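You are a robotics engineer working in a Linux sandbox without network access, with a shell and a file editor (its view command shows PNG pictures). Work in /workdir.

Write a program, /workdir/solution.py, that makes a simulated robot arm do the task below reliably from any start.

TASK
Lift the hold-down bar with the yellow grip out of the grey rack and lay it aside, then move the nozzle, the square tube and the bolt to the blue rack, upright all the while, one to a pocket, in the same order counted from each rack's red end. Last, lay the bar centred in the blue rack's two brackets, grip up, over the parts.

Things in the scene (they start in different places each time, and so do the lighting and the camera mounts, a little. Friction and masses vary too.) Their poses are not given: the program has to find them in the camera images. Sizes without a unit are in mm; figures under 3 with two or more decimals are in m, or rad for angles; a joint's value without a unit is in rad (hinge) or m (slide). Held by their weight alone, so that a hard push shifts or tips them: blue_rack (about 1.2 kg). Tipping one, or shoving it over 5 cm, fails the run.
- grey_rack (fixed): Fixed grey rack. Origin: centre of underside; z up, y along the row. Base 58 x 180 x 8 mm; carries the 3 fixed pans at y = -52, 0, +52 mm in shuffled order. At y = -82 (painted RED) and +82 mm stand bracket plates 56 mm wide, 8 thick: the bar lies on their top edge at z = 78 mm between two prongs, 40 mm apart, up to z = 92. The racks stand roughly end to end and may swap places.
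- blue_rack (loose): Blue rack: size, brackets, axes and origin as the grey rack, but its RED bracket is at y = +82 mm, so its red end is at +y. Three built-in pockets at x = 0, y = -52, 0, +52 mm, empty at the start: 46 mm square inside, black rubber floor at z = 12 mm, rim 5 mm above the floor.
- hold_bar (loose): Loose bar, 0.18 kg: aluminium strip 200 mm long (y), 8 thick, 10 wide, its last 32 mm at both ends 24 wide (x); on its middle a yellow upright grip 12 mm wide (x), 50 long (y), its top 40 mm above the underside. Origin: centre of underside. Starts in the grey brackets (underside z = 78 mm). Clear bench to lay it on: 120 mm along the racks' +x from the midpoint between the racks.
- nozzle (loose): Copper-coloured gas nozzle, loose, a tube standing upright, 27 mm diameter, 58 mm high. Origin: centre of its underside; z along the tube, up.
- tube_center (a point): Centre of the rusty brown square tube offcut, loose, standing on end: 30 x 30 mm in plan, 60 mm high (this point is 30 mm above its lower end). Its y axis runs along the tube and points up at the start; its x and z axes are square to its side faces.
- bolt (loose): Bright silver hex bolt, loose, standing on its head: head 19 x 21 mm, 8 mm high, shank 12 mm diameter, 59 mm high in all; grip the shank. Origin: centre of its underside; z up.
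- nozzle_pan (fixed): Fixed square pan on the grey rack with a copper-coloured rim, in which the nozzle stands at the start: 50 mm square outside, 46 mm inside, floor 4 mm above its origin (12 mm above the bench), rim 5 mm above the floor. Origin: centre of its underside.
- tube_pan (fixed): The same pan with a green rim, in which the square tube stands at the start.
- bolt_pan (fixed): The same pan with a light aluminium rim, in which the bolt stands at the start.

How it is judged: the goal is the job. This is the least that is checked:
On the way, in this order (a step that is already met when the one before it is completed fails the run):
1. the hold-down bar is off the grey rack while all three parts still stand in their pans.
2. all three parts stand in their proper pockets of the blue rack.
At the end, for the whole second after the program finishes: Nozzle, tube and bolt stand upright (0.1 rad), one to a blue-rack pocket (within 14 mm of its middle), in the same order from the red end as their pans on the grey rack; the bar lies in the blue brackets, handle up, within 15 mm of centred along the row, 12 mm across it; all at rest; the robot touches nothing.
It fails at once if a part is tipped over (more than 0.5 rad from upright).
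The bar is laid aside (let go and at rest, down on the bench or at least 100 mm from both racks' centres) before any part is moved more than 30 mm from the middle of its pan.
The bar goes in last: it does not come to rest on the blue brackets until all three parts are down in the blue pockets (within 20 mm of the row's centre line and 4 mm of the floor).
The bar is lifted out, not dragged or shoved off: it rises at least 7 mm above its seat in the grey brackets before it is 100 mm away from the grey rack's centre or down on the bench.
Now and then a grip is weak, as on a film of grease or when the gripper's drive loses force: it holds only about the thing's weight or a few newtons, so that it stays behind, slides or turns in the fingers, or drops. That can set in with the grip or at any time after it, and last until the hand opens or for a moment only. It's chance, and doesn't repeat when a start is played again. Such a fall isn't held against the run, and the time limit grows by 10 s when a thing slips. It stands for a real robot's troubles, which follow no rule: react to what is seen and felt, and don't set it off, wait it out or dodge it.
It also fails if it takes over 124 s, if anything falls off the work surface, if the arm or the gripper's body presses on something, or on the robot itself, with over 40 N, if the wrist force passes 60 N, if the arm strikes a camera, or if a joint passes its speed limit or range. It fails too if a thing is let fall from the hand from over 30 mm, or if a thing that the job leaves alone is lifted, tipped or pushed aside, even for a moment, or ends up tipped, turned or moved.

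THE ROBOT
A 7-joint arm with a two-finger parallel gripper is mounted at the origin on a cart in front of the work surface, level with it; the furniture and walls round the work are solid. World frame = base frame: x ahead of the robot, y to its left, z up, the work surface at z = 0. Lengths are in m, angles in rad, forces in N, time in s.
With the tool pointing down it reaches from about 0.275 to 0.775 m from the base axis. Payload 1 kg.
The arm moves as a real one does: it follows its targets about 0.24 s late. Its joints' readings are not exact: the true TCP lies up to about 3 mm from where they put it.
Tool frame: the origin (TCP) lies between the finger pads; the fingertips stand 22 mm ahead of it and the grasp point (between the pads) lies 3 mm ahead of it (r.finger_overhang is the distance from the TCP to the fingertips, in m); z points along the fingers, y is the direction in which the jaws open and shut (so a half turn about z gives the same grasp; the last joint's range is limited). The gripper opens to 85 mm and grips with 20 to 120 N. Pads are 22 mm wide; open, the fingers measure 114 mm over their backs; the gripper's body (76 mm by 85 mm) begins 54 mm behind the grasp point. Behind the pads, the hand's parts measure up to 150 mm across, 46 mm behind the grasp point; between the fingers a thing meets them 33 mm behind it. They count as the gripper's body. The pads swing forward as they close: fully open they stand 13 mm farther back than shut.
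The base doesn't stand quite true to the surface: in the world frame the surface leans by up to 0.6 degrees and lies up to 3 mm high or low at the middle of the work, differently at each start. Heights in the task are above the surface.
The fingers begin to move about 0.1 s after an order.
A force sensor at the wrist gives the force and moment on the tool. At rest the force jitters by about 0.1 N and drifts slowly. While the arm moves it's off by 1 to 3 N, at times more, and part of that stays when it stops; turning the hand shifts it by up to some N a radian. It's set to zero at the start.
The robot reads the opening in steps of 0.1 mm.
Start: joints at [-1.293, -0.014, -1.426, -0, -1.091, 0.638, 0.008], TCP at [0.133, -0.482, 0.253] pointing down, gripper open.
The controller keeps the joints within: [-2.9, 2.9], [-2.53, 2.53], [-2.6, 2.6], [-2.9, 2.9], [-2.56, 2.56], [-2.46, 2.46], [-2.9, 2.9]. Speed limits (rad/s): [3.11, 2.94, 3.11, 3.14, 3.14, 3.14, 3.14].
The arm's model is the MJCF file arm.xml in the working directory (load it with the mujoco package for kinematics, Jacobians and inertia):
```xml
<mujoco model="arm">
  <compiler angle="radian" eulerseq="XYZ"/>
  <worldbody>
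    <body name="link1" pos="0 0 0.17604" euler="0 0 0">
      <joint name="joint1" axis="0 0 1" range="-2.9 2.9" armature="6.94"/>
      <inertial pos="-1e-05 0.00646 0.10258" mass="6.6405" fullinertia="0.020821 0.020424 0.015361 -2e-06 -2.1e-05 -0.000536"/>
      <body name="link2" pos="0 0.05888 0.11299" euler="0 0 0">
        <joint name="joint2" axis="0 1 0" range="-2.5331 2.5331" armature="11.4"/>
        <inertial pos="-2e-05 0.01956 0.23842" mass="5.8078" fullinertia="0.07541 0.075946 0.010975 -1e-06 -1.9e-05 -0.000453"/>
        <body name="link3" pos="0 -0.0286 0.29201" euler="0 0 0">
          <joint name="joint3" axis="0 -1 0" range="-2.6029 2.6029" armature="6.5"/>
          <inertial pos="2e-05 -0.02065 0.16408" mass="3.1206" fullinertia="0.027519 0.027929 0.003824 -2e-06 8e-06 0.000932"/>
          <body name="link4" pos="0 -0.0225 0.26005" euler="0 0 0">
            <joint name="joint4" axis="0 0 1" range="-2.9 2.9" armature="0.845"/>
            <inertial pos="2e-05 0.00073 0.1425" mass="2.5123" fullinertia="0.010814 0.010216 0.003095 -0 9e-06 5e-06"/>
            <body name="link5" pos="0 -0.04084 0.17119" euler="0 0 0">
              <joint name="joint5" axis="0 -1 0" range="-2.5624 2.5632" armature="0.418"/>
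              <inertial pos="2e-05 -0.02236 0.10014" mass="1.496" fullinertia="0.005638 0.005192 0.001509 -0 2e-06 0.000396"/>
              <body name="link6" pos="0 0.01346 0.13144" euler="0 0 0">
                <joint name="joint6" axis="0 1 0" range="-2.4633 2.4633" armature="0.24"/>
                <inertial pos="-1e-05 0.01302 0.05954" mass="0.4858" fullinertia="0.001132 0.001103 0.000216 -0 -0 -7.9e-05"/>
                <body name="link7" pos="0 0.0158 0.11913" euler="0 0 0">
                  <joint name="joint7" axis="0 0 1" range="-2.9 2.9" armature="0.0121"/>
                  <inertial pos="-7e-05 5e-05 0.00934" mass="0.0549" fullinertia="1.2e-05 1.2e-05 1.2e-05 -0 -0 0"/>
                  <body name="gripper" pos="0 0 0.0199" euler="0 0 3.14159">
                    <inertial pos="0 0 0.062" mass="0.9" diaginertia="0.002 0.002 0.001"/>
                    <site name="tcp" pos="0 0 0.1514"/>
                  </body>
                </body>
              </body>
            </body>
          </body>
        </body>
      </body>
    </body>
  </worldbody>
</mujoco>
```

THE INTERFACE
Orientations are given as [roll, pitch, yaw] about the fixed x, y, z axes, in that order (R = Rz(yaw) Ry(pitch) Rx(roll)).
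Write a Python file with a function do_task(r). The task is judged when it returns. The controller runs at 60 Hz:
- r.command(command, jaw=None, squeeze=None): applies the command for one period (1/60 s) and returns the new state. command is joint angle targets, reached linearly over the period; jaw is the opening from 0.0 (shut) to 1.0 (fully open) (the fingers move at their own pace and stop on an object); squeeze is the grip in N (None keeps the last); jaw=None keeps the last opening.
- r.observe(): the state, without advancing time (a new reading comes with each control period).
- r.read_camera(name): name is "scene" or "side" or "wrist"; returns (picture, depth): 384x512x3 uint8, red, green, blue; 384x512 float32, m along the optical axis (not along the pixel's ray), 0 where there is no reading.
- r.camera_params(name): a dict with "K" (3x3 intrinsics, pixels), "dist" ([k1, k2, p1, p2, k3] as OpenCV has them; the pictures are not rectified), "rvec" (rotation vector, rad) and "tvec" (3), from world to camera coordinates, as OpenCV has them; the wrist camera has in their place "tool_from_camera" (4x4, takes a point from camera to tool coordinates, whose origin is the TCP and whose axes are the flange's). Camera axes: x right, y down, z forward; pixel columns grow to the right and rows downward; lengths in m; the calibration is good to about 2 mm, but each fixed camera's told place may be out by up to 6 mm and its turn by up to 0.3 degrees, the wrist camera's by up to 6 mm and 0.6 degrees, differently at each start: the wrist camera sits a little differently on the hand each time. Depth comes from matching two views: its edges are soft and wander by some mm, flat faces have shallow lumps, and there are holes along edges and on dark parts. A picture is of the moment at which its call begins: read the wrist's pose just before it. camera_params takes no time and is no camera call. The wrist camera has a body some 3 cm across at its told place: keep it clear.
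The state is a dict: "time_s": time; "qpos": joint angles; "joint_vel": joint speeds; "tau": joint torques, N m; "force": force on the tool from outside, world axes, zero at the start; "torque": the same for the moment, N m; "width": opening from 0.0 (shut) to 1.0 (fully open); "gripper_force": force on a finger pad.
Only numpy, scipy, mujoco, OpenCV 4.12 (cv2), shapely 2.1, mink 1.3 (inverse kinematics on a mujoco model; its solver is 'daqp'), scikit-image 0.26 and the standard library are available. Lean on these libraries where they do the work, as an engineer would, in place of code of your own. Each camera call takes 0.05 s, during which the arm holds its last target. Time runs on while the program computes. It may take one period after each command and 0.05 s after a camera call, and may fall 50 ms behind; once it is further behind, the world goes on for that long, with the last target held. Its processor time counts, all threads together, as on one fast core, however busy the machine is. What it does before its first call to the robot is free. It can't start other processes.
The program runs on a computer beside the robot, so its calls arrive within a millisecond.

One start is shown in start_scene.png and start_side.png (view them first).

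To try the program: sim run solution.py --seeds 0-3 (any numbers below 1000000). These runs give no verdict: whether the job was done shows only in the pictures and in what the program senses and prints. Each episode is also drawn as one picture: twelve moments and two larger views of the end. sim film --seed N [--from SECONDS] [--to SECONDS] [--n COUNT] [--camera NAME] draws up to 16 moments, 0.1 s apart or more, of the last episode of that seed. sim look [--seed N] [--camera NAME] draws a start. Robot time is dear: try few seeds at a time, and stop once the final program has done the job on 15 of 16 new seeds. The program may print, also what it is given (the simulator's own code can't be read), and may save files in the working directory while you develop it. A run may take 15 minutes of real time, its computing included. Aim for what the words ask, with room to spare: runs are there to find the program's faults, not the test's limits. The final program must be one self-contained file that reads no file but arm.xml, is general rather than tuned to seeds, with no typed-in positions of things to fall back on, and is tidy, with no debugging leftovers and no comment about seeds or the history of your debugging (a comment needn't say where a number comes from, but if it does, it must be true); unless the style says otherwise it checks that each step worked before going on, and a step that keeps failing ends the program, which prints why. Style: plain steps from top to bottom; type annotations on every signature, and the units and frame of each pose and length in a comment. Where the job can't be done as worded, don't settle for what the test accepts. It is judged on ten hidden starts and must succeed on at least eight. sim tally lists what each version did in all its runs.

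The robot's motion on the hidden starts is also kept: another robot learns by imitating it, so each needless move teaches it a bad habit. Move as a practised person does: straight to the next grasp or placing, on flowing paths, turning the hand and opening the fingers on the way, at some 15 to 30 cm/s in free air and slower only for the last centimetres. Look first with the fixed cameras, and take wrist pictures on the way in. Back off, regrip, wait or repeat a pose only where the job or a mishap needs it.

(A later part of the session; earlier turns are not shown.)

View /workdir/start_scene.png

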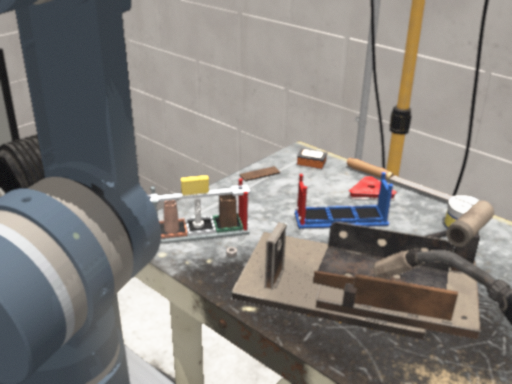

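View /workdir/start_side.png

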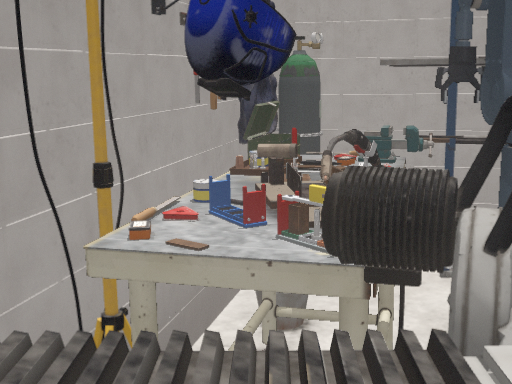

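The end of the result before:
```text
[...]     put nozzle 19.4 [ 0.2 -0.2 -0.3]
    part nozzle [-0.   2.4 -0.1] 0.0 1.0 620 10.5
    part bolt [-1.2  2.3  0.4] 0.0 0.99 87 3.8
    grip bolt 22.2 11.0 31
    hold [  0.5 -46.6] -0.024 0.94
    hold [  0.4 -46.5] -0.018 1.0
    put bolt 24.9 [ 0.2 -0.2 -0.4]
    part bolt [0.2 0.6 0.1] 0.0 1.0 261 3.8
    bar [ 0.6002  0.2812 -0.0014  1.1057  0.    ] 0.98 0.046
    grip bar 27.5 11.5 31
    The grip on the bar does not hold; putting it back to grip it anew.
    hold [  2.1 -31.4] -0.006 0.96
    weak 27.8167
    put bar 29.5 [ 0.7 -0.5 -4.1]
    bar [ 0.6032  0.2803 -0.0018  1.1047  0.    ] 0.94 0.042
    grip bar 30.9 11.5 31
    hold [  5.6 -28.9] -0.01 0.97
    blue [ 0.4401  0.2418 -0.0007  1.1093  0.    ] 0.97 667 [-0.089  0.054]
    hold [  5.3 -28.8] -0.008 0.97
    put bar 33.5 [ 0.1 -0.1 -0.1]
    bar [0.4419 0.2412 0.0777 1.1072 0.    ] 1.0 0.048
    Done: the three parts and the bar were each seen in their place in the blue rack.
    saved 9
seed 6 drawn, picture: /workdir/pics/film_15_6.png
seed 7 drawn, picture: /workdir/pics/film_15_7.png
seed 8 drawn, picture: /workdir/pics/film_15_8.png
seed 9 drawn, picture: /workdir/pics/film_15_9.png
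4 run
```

```bash
cd /workdir; python dev/tr.py 8 21.8 24.6 5; echo; python dev/tr.py 9 27.4 30.0 5; python dev/sp.py 9; cp dev/a.png dev/b.png; cat > dev/t12.py <<'E'
from rp import *
np.set_printoptions(suppress=True)
ims=[]
for n in (7,8,9,10):
    r=Replay(n);c=S.Cell(r);ims+=[r.d['shots'][i][2][...,::-1] for i in(3,7,9)]
    r.i=9;c.update_blue(c.eyes.wrist())
cv2.imwrite('dev/a.png',np.vstack([np.hstack(ims[i::3]) for i in range(3)]))
E
python dev/t12.py
```

View /workdir/dev/a.png

View /workdir/dev/b.png

```text
21.82 cz59.8 [384.3 276.1  61.4] [-0.6  0.1  0.1] [ 0.7  2.7 -0.7] w17.3 g0 j0
21.90 cz59.8 [384.4 276.2  61.1] [-1.7 -0.1  7.2] [-7.6 25.2 -0.9] w11.0 g31 j0
21.98 cz60.2 [384.4 276.2  61.1] [-1.4 -0.5  7.1] [-7.1 24.5 -0.7] w11.0 g31 j0
22.07 cz63.9 [384.4 276.2  61.1] [-0.9  0.2  3.1] [-8.3  5.8 -1.5] w11.0 g31 j0
22.20 cz68.9 [384.4 276.2  61.0] [-0.5  0.4  0.3] [ 1.4  0.3 -1.8] w11.7 g5 j0
22.28 cz68.6 [383.8 275.8  61.0] [0.1 0.8 0.3] [11.4 -8.9 -0.7] w11.7 g5 j0
22.37 cz67.8 [381.9 274.3  61.4] [-0.8 -0.2 -0.6] [ 0.3  2.1 -1.9] w11.7 g5 j0
22.45 cz66.6 [381.8 274.3  63.0] [-1.0 -0.1 -0.5] [-3.6  5.8 -1.6] w11.7 g5 j0
22.53 cz65.7 [382.7 275.0  64.8] [-0.6  0.3 -0.1] [-1.8  3.5 -1.4] w11.7 g4 j0
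22.62 cz65.2 [383.3 275.4  65.5] [-0.5 -0.0 -0.4] [-2.6  3.2 -0.9] w11.7 g4 j0
22.70 cz64.5 [383.3 275.4  65.6] [-0.6 -0.0 -0.3] [-1.9  3.3 -1.7] w11.7 g4 j0
22.78 cz63.6 [383.3 275.4  65.6] [-0.6 -0.1 -0.6] [-1.7  4.2 -0.5] w11.7 g4 j0
22.87 cz62.6 [383.3 275.4  65.5] [-0.8  0.3 -0.4] [-1.2  3.5 -1.4] w11.7 g5 j0
22.95 cz61.6 [383.3 275.4  65.6] [-0.8  0.1 -0.3] [-2.5  3.8 -1.4] w11.7 g5 j0
23.03 cz60.6 [383.8 275.8  65.6] [-1.0 -0.4 -0.4] [-3.7  5.3 -1.9] w11.7 g5 j0
23.12 cz59.6 [385.0 276.7  65.7] [-0.9  0.3 -0.6] [-2.9  5.1 -0.9] w11.7 g5 j0
23.20 cz58.6 [385.6 277.1  65.3] [-1.3 -0.6  0.7] [-11.3  13.0  -0.7] w11.7 g5 j0
23.28 cz57.7 [385.8 277.2  63.8] [-0.7 -0.3  0.7] [-7.2  7.7 -0.9] w11.7 g5 j0
23.37 cz57.1 [385.6 277.0  61.6] [-0.2  1.0  0.3] [11.5 -6.6  0.1] w11.7 g6 j0
23.45 cz56.8 [384.9 276.5  59.7] [-0.2  0.5  0.6] [11.2 -7.7 -0.4] w11.7 g6 j0
23.53 cz56.7 [384.3 276.2  58.4] [-0.2  0.6  0.6] [11.0 -5.3 -1.1] w11.7 g6 j0
23.62 cz56.7 [384.2 276.0  57.6] [-0.1  0.6  0.3] [12.1 -6.8 -1.0] w11.7 g6 j0
23.70 cz56.7 [384.1 276.0  57.2] [-0.1  0.6  0.6] [ 8.9 -6.7 -0.5] w11.7 g5 j0
23.78 cz56.7 [384.0 276.0  57.1] [0.0 0.5 0.8] [ 9.9 -6.5 -1.7] w11.7 g5 j0
23.87 cz57.0 [384.0 275.9  57.0] [-0.1  0.8  0.8] [11.1 -7.8 -0.3] w11.7 g5 j38
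23.95 cz57.0 [383.9 275.9  56.9] [-0.8  0.1  0.3] [-2.4  2.8 -0.1] w13.0 g0 j38
24.03 cz57.0 [383.9 275.9  56.8] [-0.6  0.2  0.4] [-0.5  2.2 -1.6] w25.0 g0 j38
24.12 cz57.0 [383.9 275.8  56.8] [-0.6  0.1  0.3] [ 1.1  1.9 -1.0] w37.0 g0 j38
24.20 cz57.0 [383.9 275.8  56.8] [-0.3  0.1 -0.1] [0.2 2.0 0.2] w38.0 g0 j38
24.28 cz57.0 [383.9 275.9  56.8] [-0.3 -0.1  0.2] [0.3 1.1 0.7] w38.0 g0 j38
24.42 cz57.0 [383.9 275.9  56.8] [-0.6  0.1  0.3] [ 0.3  1.7 -1.1] w38.0 g0 j38
24.50 cz57.2 [383.9 275.9  56.8] [-0.5 -0.0  0.1] [ 1.1  1.6 -1.1] w38.0 g0 j38
24.58 cz57.9 [383.9 275.8  56.7] [-0.6 -0.0  0.0] [-0.1  1.4  0.5] w38.0 g0 j38

27.43 cz27.6 [600.4 282.2  29.5] [-0.1  0.3 -0.0] [ 0.7  0.1 -0.2] w17.3 g0 j0
27.52 cz27.6 [600.6 282.3  29.4] [-1.3 -0.3  6.2] [-19.7  22.0   1.9] w11.5 g31 j0
27.60 cz28.0 [600.6 282.3  29.4] [-1.3 -0.1  8.3] [-16.1  24.7   3.8] w11.5 g31 j0
27.68 cz31.5 [600.7 282.3  29.3] [-0.7  0.3  2.2] [-7.4 14.3 -1.9] w11.5 g30 j0
27.82 cz38.6 [600.8 282.1  29.3] [-0.1  0.6 -0.3] [ 3.7  1.5 -0.0] w11.9 g4 j0
27.90 cz38.3 [600.6 281.7  29.3] [ 0.4  0.6 -0.3] [ 5.3 -7.8 -0.1] w11.9 g3 j0
27.98 cz37.3 [598.9 280.6  29.8] [-0.3  0.1 -0.4] [ 2.2 -0.8 -0.6] w11.9 g3 j0
28.07 cz35.7 [598.4 280.2  31.3] [-0.3  0.6 -0.6] [ 2.6 -2.6  0.7] w11.9 g3 j0
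28.15 cz34.4 [598.9 279.9  32.6] [-0.6 -0.0 -0.5] [-4.8  4.9  0.2] w11.9 g3 j0
28.23 cz33.6 [600.0 279.9  33.8] [-0.5 -0.1 -0.6] [-6.5  5.3  1.4] w11.9 g3 j0
28.32 cz33.0 [601.0 280.0  34.7] [-0.3  0.0 -0.3] [-5.9  3.4 -1.0] w11.9 g3 j0
28.40 cz32.1 [601.4 280.0  35.0] [-0.4  0.1 -0.7] [-6.2  4.3  0.5] w11.9 g3 j0
28.48 cz31.1 [601.5 280.0  35.1] [-0.6  0.2 -0.1] [-1.5  7.0 -0.3] w11.9 g3 j0
28.57 cz30.1 [601.5 280.0  35.1] [-0.4  0.3 -0.2] [-3.3  6.4 -0.0] w11.9 g3 j0
28.65 cz29.1 [601.6 280.0  34.8] [-0.5 -0.1  0.1] [-8.0  5.9 -0.2] w11.9 g3 j0
28.73 cz28.1 [602.1 280.3  33.7] [-0.3 -0.3  0.2] [-9.1  4.6  1.2] w11.9 g3 j0
28.82 cz27.2 [602.4 280.4  32.0] [-0.6 -0.3  0.3] [-9.4  4.4 -0.1] w11.9 g4 j0
28.90 cz26.3 [602.5 280.5  30.4] [-0.8 -0.3  0.3] [-10.2   5.0  -1.3] w11.9 g4 j0
28.98 cz25.6 [602.8 280.6  29.3] [-0.6 -0.2 -0.1] [-9.7  5.8  2.0] w11.9 g4 j0
29.07 cz25.2 [603.0 280.7  28.4] [-0.5 -0.1  0.4] [-9.3  3.3  1.4] w11.9 g3 j0
29.15 cz25.1 [603.2 280.8  27.7] [-0.3 -0.2  0.1] [-7.2  4.7  0.3] w11.9 g3 j0
29.23 cz25.1 [603.4 280.9  27.3] [-0.4 -0.1  0.3] [-9.4  4.7  0.0] w11.9 g3 j0
29.32 cz25.1 [603.4 280.9  26.9] [-0.2  0.3  0.1] [-0.9  0.4  0.5] w11.9 g3 j0
29.40 cz25.1 [603.2 280.8  26.3] [0.3 0.6 0.2] [ 4.3 -4.9 -0.5] w11.9 g3 j0
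29.48 cz25.9 [602.8 280.6  25.8] [-0.0  0.4  0.2] [ 4.5 -4.5  0.1] w11.9 g3 j38
29.57 cz25.9 [602.6 280.5  25.5] [0.1 0.4 0.3] [ 5.3 -3.9 -0.3] w11.9 g3 j38
29.65 cz25.9 [602.4 280.4  25.1] [-0.2  0.2  0.2] [-1.0 -0.2  0.0] w22.7 g0 j38
29.73 cz25.9 [602.3 280.4  24.7] [-0.3  0.4  0.1] [-0.9  0.8  0.8] w35.1 g0 j38
29.82 cz25.9 [602.2 280.3  24.5] [-0.2  0.3 -0.0] [-0.5  0.0  0.4] w38.0 g0 j38
29.90 cz25.9 [602.2 280.3  24.4] [-0.2  0.4 -0.1] [-1.0 -0.4  0.3] w38.0 g0 j38
0.2920964380504236 0.21514543630892677
calib [-3.5  0.5 -1.7]
survey [0.627 0.108 0.099] [0.428 0.273 0.    1.026 0.   ] 0.97 319 1217
blue [0.4257 0.2698 0.0009 1.0782 0.    ] 0.92 1421 [-0.086  0.05 ]
calib [ 0.3  0.7 -5.2]
survey [0.422 0.248 0.106] [0.656 0.097 0.    0.914 0.   ] 0.94 378 1087
blue [0.6604 0.0956 0.0014 0.8989 0.    ] 0.94 1544 [-0.     0.083]
calib [ 0.7  0.7 -2.3]
survey [0.65  0.105 0.099] [0.436 0.245 0.    1.121 0.   ] 0.86 318 1453
blue [ 0.4391  0.2421 -0.0005  1.1099  0.    ] 0.97 1279 [-0.086  0.042]
calib [-3.9 -1.  -2. ]
survey [0.415 0.268 0.103] [0.651 0.075 0.    0.941 0.   ] 0.93 351 155
blue [ 0.6597  0.0757 -0.0009  0.9057  0.    ] 0.69 1617 [-0.002  0.091]
```

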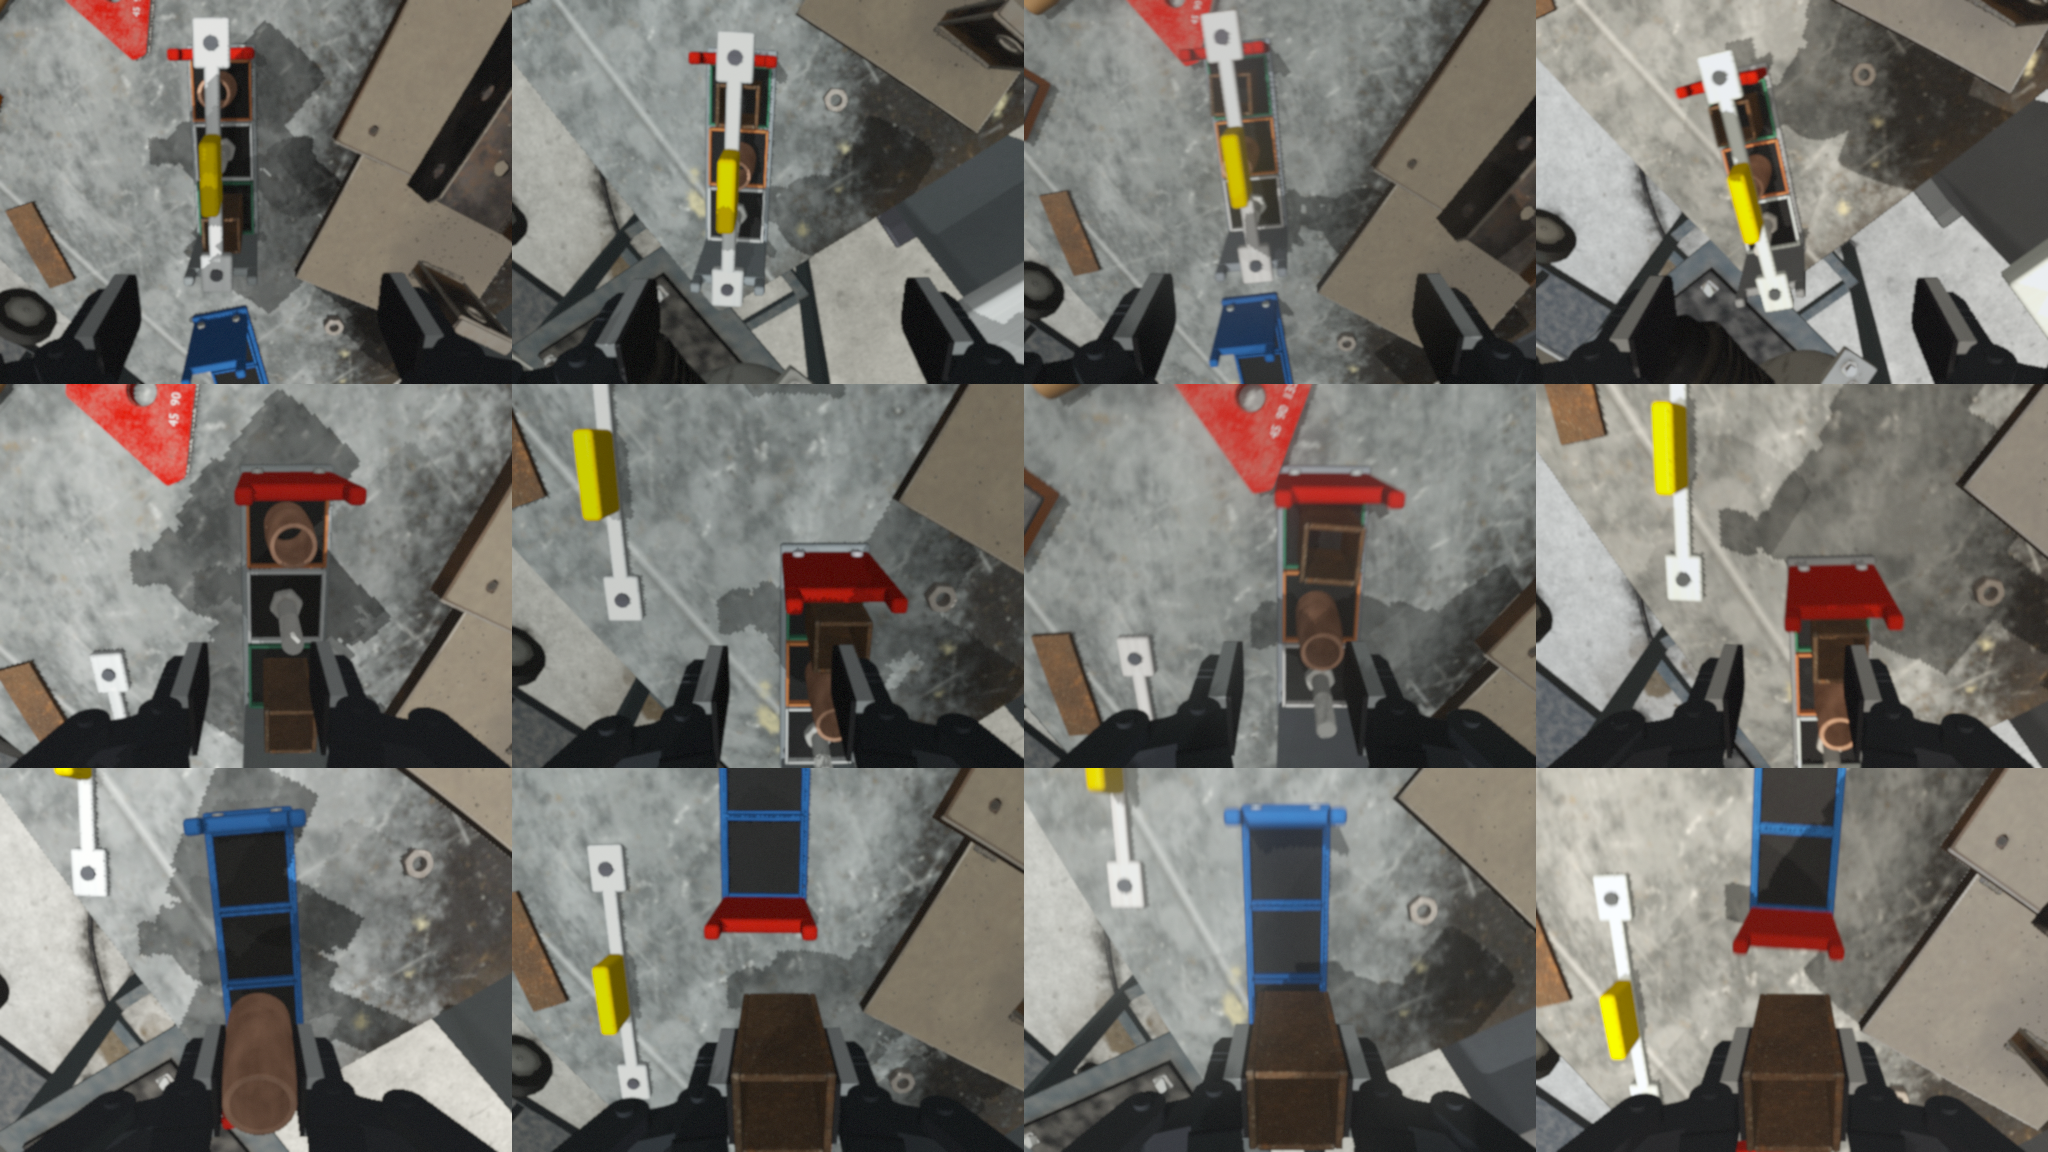

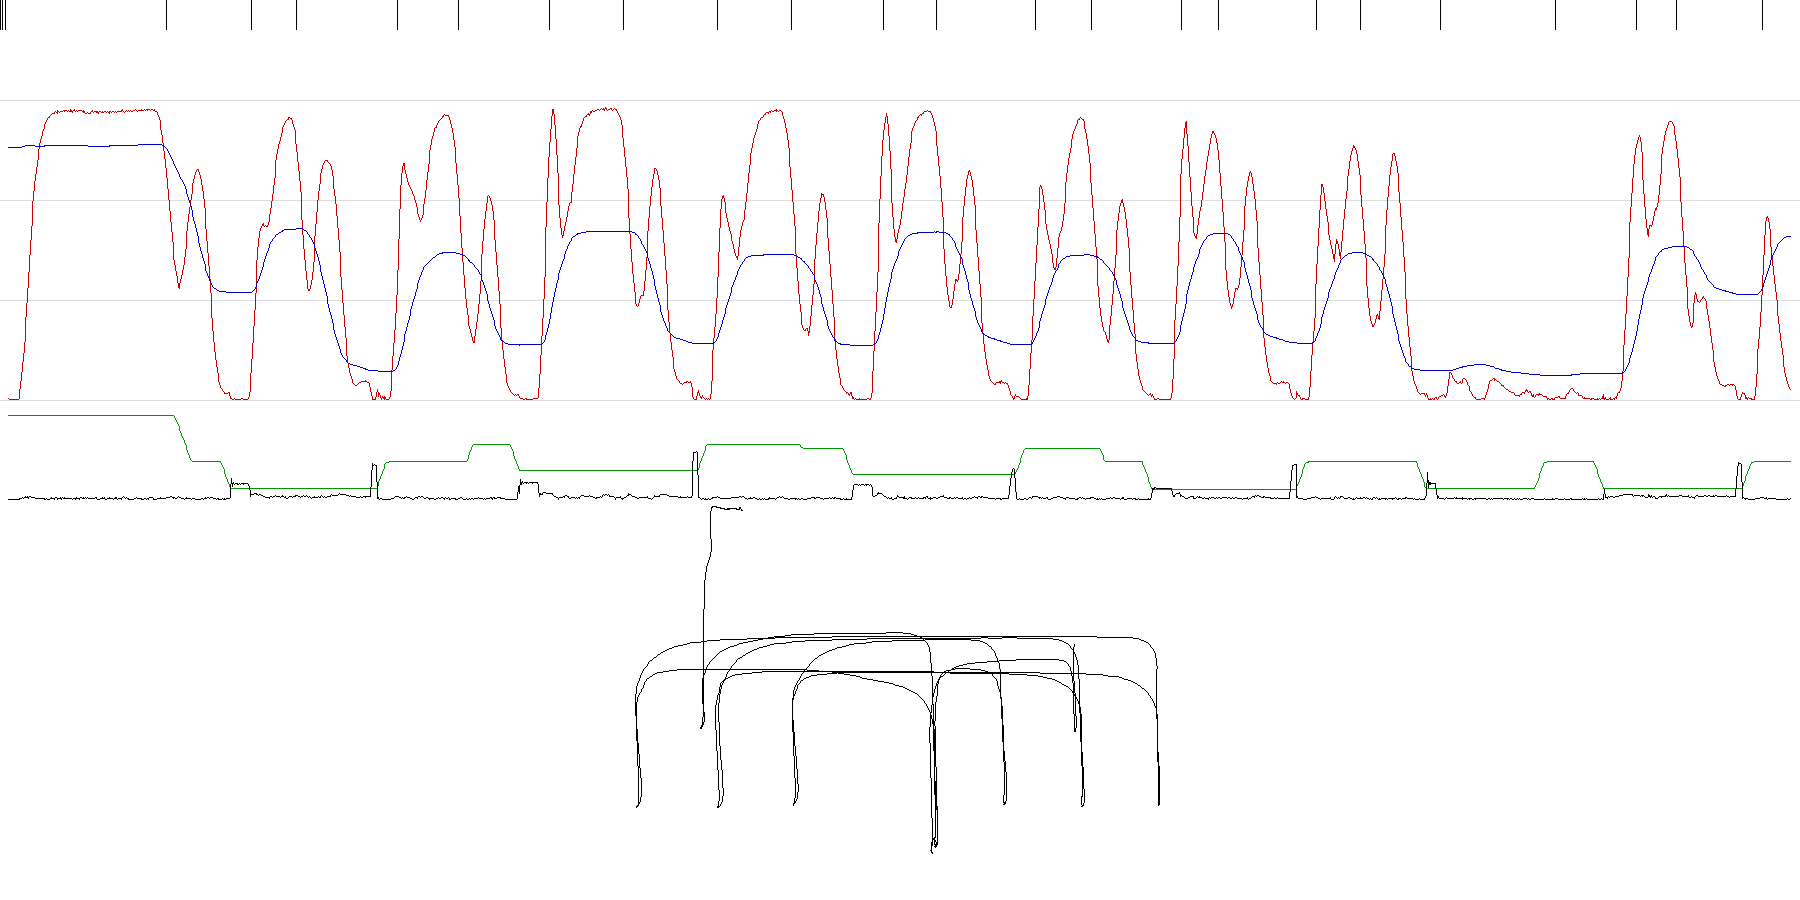

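```bash
cd /workdir; cat > dev/t13.py <<'E'
from rp import *
import io,contextlib
np.set_printoptions(suppress=True,linewidth=200)
def q(f,*a):
    with contextlib.redirect_stdout(io.StringIO()): return f(*a)
ims=[]
for n in (0,1,2,3,4,5,6,7,8,9,10):
    r=Replay(n);c=q(S.Cell,r);out=[]
    ims.append(r.d['shots'][1][2][120:270,110:420,::-1])
    pc=lambda h:np.percentile(h,[10,50,90],axis=0).T.astype(int).tolist() if len(h) else None
    v=c.eyes.fixed('scene');w=v.within(c.blue,.035,.095,-.015,.1);h=w.hsv[(abs(w.hsv[:,0]-108.)<20)&(w.hsv[:,1]>70)];print(n,'scene blue',len(h),len(w.coloured('blue')),pc(h),len(c.eyes.fixed('side').coloured('blue')))
    w=v.within(c.grey,.03,.04,.085,.13);h=w.hsv[(abs(w.hsv[:,0]-27.)<15)&(w.hsv[:,1]>70)];print('   scene yel',len(h),len(w.coloured('yellow')),pc(h))
    r.i=3+(n==0);v=c.eyes.wrist();b=q(S.find_bar,v,S.offset(c.grey,z=.078));g=q(S.find_grey_rack,v,b)
    print('   wrist yel',pc(v.within(b,.005,.02,.035,.045).hsv))
    w=v.within(S.offset(g,y=-.082),.03,.005,.07,.095);h=w.hsv[abs(S.local(g,w.points)[:,0])>.017].astype(int);h[:,0]=(h[:,0]+90)%180-90;print('   wrist red',len(h),pc(h))
    r.i=9+(n in(0,4));v=c.eyes.wrist();w=v.within(c.blue,.035,.095,.005,.1);h=w.hsv[(abs(w.hsv[:,0]-108.)<20)&(w.hsv[:,1]>70)];print('   wrist blue',len(h),len(w.coloured('blue')),pc(h))
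ims.append(ims[0]*0)
cv2.imwrite('dev/a.png',cv2.resize(np.vstack([np.hstack(ims[i:i+3]) for i in(0,3,6,9)]),None,fx=1.7,fy=1.7))
E
python dev/t13.py
```

View /workdir/dev/a.png

```text
0 scene blue 1341 334 [[109, 109, 110], [90, 120, 136], [123, 137, 171]] 880
   scene yel 284 44 [[24, 24, 24], [127, 138, 140], [195, 197, 203]]
   wrist yel [[27, 28, 28], [255, 255, 255], [170, 227, 229]]
   wrist red 94 [[1, 2, 3], [177, 216, 220], [93, 166, 181]]
   wrist blue 1357 1204 [[105, 106, 108], [123, 174, 178], [93, 148, 199]]
1 scene blue 1161 795 [[108, 109, 110], [96, 146, 157], [104, 129, 178]] 908
   scene yel 265 253 [[23, 23, 23], [148, 155, 157], [157, 160, 211]]
   wrist yel [[26, 26, 26], [255, 255, 255], [139, 142, 143]]
   wrist red 83 [[2, 2, 3], [210, 215, 219], [151, 205, 217]]
   wrist blue 1347 1195 [[106, 107, 107], [121, 169, 175], [67, 108, 116]]
2 scene blue 1160 782 [[108, 108, 109], [96, 142, 150], [99, 131, 169]] 1052
   scene yel 245 219 [[23, 24, 27], [139, 154, 155], [220, 225, 249]]
   wrist yel [[26, 27, 27], [255, 255, 255], [192, 242, 243]]
   wrist red 84 [[2, 2, 3], [155, 179, 199], [105, 166, 179]]
   wrist blue 1429 1182 [[106, 107, 108], [114, 147, 158], [93, 141, 184]]
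3 scene blue 1161 795 [[108, 109, 110], [96, 146, 157], [104, 129, 178]] 908
   scene yel 265 253 [[23, 23, 23], [148, 155, 157], [157, 160, 211]]
   wrist yel [[26, 26, 26], [255, 255, 255], [139, 142, 143]]
   wrist red 85 [[2, 2, 3], [208, 215, 219], [150, 206, 217]]
   wrist blue 1374 1191 [[106, 107, 107], [113, 169, 175], [64, 108, 116]]
4 scene blue 1174 363 [[108, 109, 111], [90, 119, 139], [96, 134, 181]] 379
   scene yel 283 235 [[22, 22, 23], [125, 144, 145], [191, 194, 200]]
   wrist yel [[26, 26, 29], [237, 255, 255], [156, 166, 223]]
   wrist red 69 [[1, 2, 2], [201, 207, 227], [120, 200, 207]]
   wrist blue 950 789 [[104, 105, 108], [114, 173, 180], [89, 165, 181]]
5 scene blue 1042 714 [[108, 109, 110], [94, 149, 158], [112, 155, 219]] 1179
   scene yel 298 260 [[22, 23, 28], [135, 156, 158], [189, 196, 250]]
   wrist yel [[26, 26, 27], [255, 255, 255], [171, 187, 206]]
   wrist red 75 [[2, 3, 3], [212, 223, 227], [128, 161, 226]]
   wrist blue 1265 1128 [[104, 105, 108], [126, 171, 179], [110, 185, 227]]
6 scene blue 1207 835 [[109, 109, 111], [96, 145, 153], [96, 115, 143]] 893
   scene yel 356 325 [[23, 23, 24], [141, 155, 156], [195, 199, 221]]
   wrist yel [[27, 27, 29], [255, 255, 255], [195, 236, 240]]
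   wrist red 65 [[2, 2, 3], [217, 227, 233], [122, 185, 206]]
   wrist blue 867 742 [[106, 107, 110], [118, 173, 181], [71, 123, 167]]
7 scene blue 1119 421 [[109, 109, 110], [94, 124, 144], [104, 136, 188]] 809
   scene yel 304 220 [[22, 23, 29], [111, 142, 144], [179, 183, 255]]
   wrist yel [[26, 26, 26], [255, 255, 255], [139, 156, 175]]
   wrist red 60 [[1, 2, 3], [211, 225, 234], [120, 148, 210]]
   wrist blue 1592 1405 [[106, 107, 108], [123, 176, 182], [69, 116, 153]]
8 scene blue 1253 220 [[110, 111, 113], [86, 114, 135], [94, 124, 158]] 867
   scene yel 347 292 [[22, 22, 25], [129, 155, 157], [211, 216, 242]]
   wrist yel [[26, 29, 30], [255, 255, 255], [175, 210, 211]]
   wrist red 64 [[2, 2, 3], [215, 229, 234], [118, 178, 191]]
   wrist blue 905 777 [[106, 106, 109], [117, 181, 188], [81, 139, 158]]
9 scene blue 1460 1084 [[108, 109, 110], [100, 151, 159], [105, 128, 182]] 341
   scene yel 246 212 [[22, 22, 23], [129, 156, 158], [178, 181, 197]]
   wrist yel [[25, 27, 28], [223, 255, 255], [161, 207, 208]]
   wrist red 60 [[1, 1, 2], [135, 172, 180], [120, 173, 187]]
   wrist blue 1562 1263 [[105, 107, 108], [101, 154, 166], [91, 150, 195]]
10 scene blue 1117 135 [[109, 110, 112], [84, 109, 131], [98, 124, 159]] 13
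   scene yel 255 212 [[22, 22, 26], [131, 149, 151], [219, 221, 246]]
   wrist yel [[25, 29, 30], [255, 255, 255], [189, 235, 236]]
   wrist red 49 [[2, 3, 4], [224, 234, 240], [125, 206, 222]]
   wrist blue 865 724 [[104, 105, 109], [111, 169, 176], [81, 131, 185]]
```

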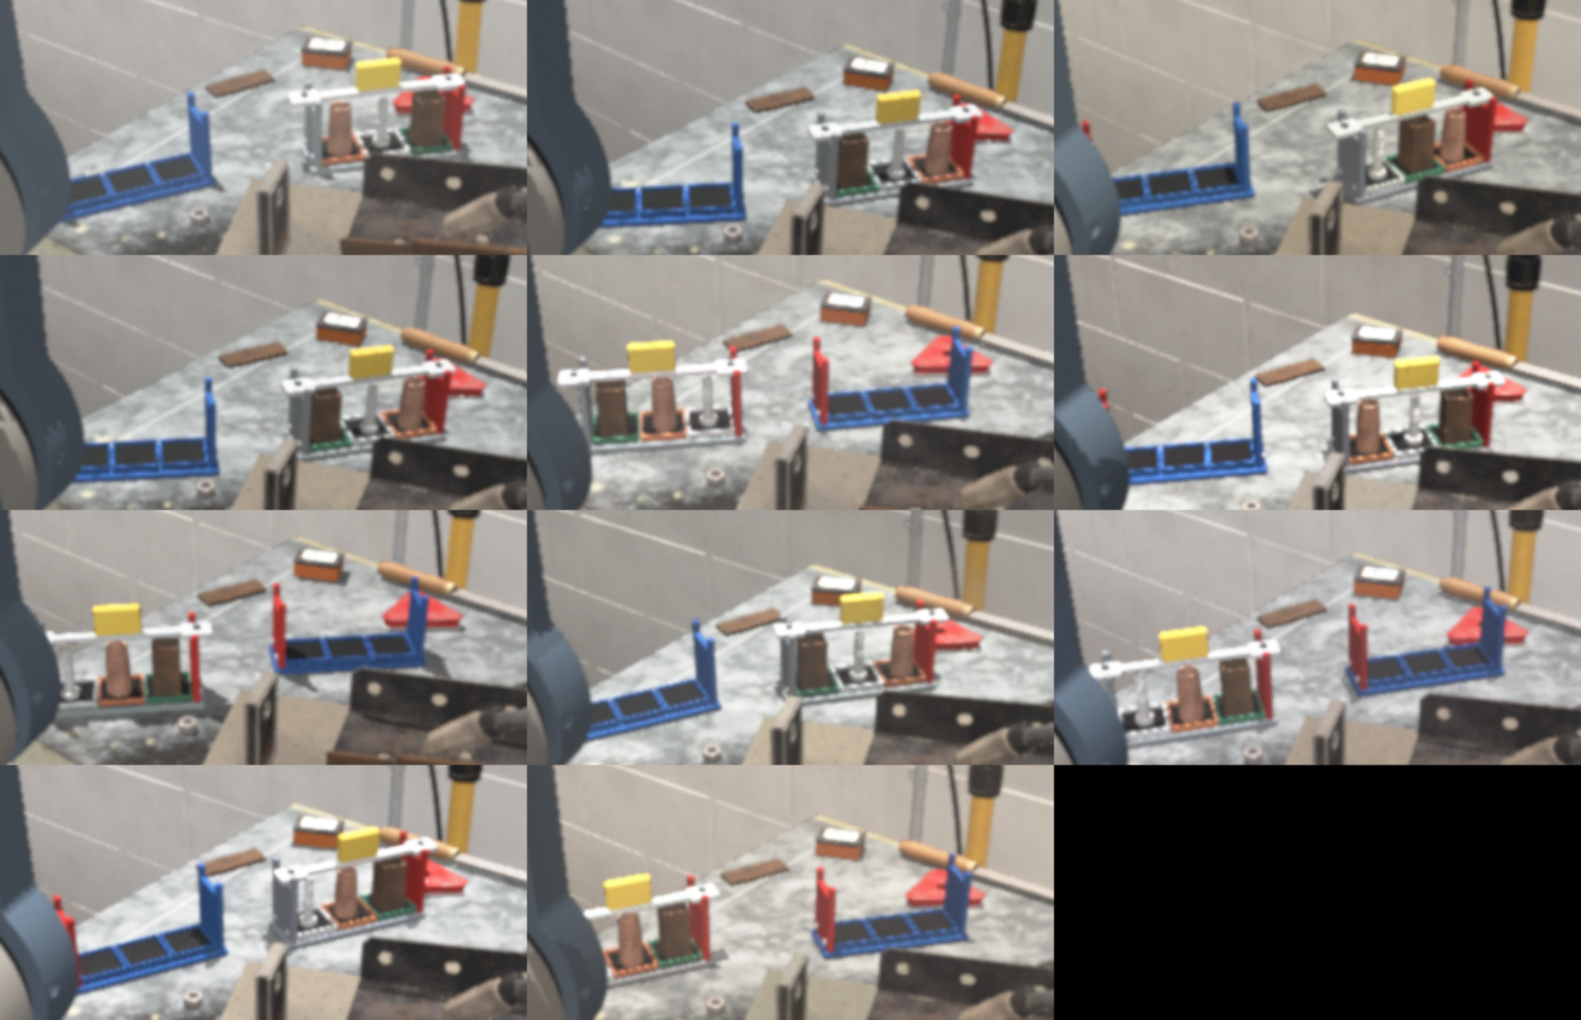

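```bash
cd /workdir; PYTHONPATH=dev python - <<'E'
from ed import *
rep('{"blue": (108, 9, 130), "red": (0, 5, 160), "yellow": (27, 5, 140)}','{"blue": (108, 9, 90), "red": (0, 5, 130), "yellow": (26, 8, 100)}')
rep("offset(near, y=BRACKET_Y), 0.06, 0.03, 0.0,","offset(near, y=BRACKET_Y), 0.06, 0.02, 0.0,")
rep("points + 0.004 * (eye","points + 0.008 * (eye")
rep("SQUEEZE, HARD_SQUEEZE = 30.0, 80.0  # N","SQUEEZE = 30.0  # N")
rep("        self.squeeze = SQUEEZE  # N, as ordered\n","")
rep("squeeze=self.squeeze","squeeze=SQUEEZE")
rep("arm.opening, arm.squeeze = kind.width + PLAY, SQUEEZE","arm.opening = kind.width + PLAY")
between("        if self.weak():\n            if self.arm.squeeze","        return self.arm.bumped()","")
rep("Grip harder if the grip fades, and give up the try if the thing is gone;","Give up the try if the thing is gone from the jaws;")
rep('''                    self.arm.stop()
                    self.set_down(kind, Place(pose.copy, lambda view: True, tolerance=0.0))
                    self.let_go(kind, withdraw=False)
''','''                    self.put_back(kind, pose)
''')
rep('''    def move(self''','''    def put_back(self, kind: Kind, pose: Array) -> None:
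        """Break off a lift and leave the thing at the world pose it came from, the open jaws round it."""
        self.arm.stop()
        if self.arm.goal[Z] < pose[Z] + kind.grip_z + 0.015:
            self.arm.stop_at_contact()
        else:
            self.set_down(kind, Place(pose.copy, lambda view: True, tolerance=0.0))
        self.let_go(kind, withdraw=False)

    def move(self''')
save()
E
cat > dev/t14.py <<'E'
from rp import *
import io,contextlib
np.set_printoptions(suppress=True,linewidth=200)
def q(f,*a):
    with contextlib.redirect_stdout(io.StringIO()): return f(*a)
rng=np.random.default_rng(0)
for n in (0,2,3,4,5,6,7,8,9,10):
    r=Replay(n);c=q(S.Cell,r);sv=c.blue.copy()
    r.i=9+(n in(0,4));v=c.eyes.wrist();res=[];t=time.time()
    for k in range(30):
        p=q(S.find_blue_rack,v,S.offset(sv,rng.uniform(-.008,.008),rng.uniform(-.008,.008),0,rng.uniform(-.06,.06)))
        if p is not None: res.append(p)
    t=(time.time()-t)/30;res=np.array(res);m=np.median(res,0);e=np.array([S.local(S.offset(m,y=.052),S.offset(p,y=.052)[:3]) for p in res])
    r.i=3+(n==0);v=c.eyes.wrist();b=q(S.find_bar,v,S.offset(c.grey,z=.078));o=io.StringIO()
    with contextlib.redirect_stdout(o): S.find_grey_rack(v,b)
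    print(n,len(res),(abs(e).max(0)*1e3).round(1),round(t*1e3),'survey err',(S.local(m,sv[:3])*1e3).round(1),(sv-m)[3].round(2),(S.local(b,c.grey[:3])*1e3).round()[:2],o.getvalue().strip())
E
python dev/t14.py
```

```text
0 30 [1.5 0.1 0.2] 30 survey err [-0.1 -1.9 -2.7] -0.01 [-1.  2.] grey [0.641  0.0672 0.0026 0.8733 0.    ] 0.84 [136, 0]
2 30 [0.8 0.  0.1] 31 survey err [ 5.5  2.1 -0.1] -0.08 [2. 2.] grey [ 0.6266  0.0858 -0.0006  1.1286  0.    ] 0.96 [114, 0]
3 30 [0.2 0.3 0.3] 29 survey err [3.1 4.6 3.4] -0.01 [2. 3.] grey [ 0.6144  0.0833 -0.0016  1.0007  0.    ] 0.85 [120, 0]
4 30 [0.1 0.  0. ] 28 survey err [ 1.5 -0.9 -2. ] -0.0 [-2.  5.] grey [0.4435 0.2529 0.0039 0.8136 0.    ] 0.91 [102, 0]
5 30 [0.  0.1 0.1] 30 survey err [ 0.1  1.1 -0.4] 0.01 [2. 5.] grey [ 0.6145  0.0811 -0.0007  0.867   0.    ] 0.93 [106, 0]
6 30 [0.1 0.  0.1] 19 survey err [4.4 4.5 2.6] 0.02 [-2.  8.] grey [ 0.4083  0.2418 -0.0009  0.8103  0.    ] 0.92 [98, 0]
7 30 [0.1 0.4 0.2] 20 survey err [ 6.  -2.6 -0.9] -0.02 [2. 5.] grey [0.6256 0.1074 0.0012 0.8503 0.    ] 0.64 [89, 0]
8 30 [0.1 0.  0.1] 29 survey err [ 5.4  2.2 -1.5] -0.05 [3. 5.] grey [0.4243 0.2458 0.0038 0.9143 0.    ] 0.88 [92, 0]
9 30 [0.3 0.  0.1] 30 survey err [1.9 2.6 0.5] 0.01 [2. 5.] grey [ 0.649   0.1091 -0.0012  1.0624  0.    ] 0.93 [74, 0]
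10 30 [0.1 0.  0.2] 31 survey err [-5.1 -1.6  1. ] 0.06 [ 1. -1.] grey [0.4133 0.2736 0.0002 1.0473 0.    ] 0.86 [66, 0]
```

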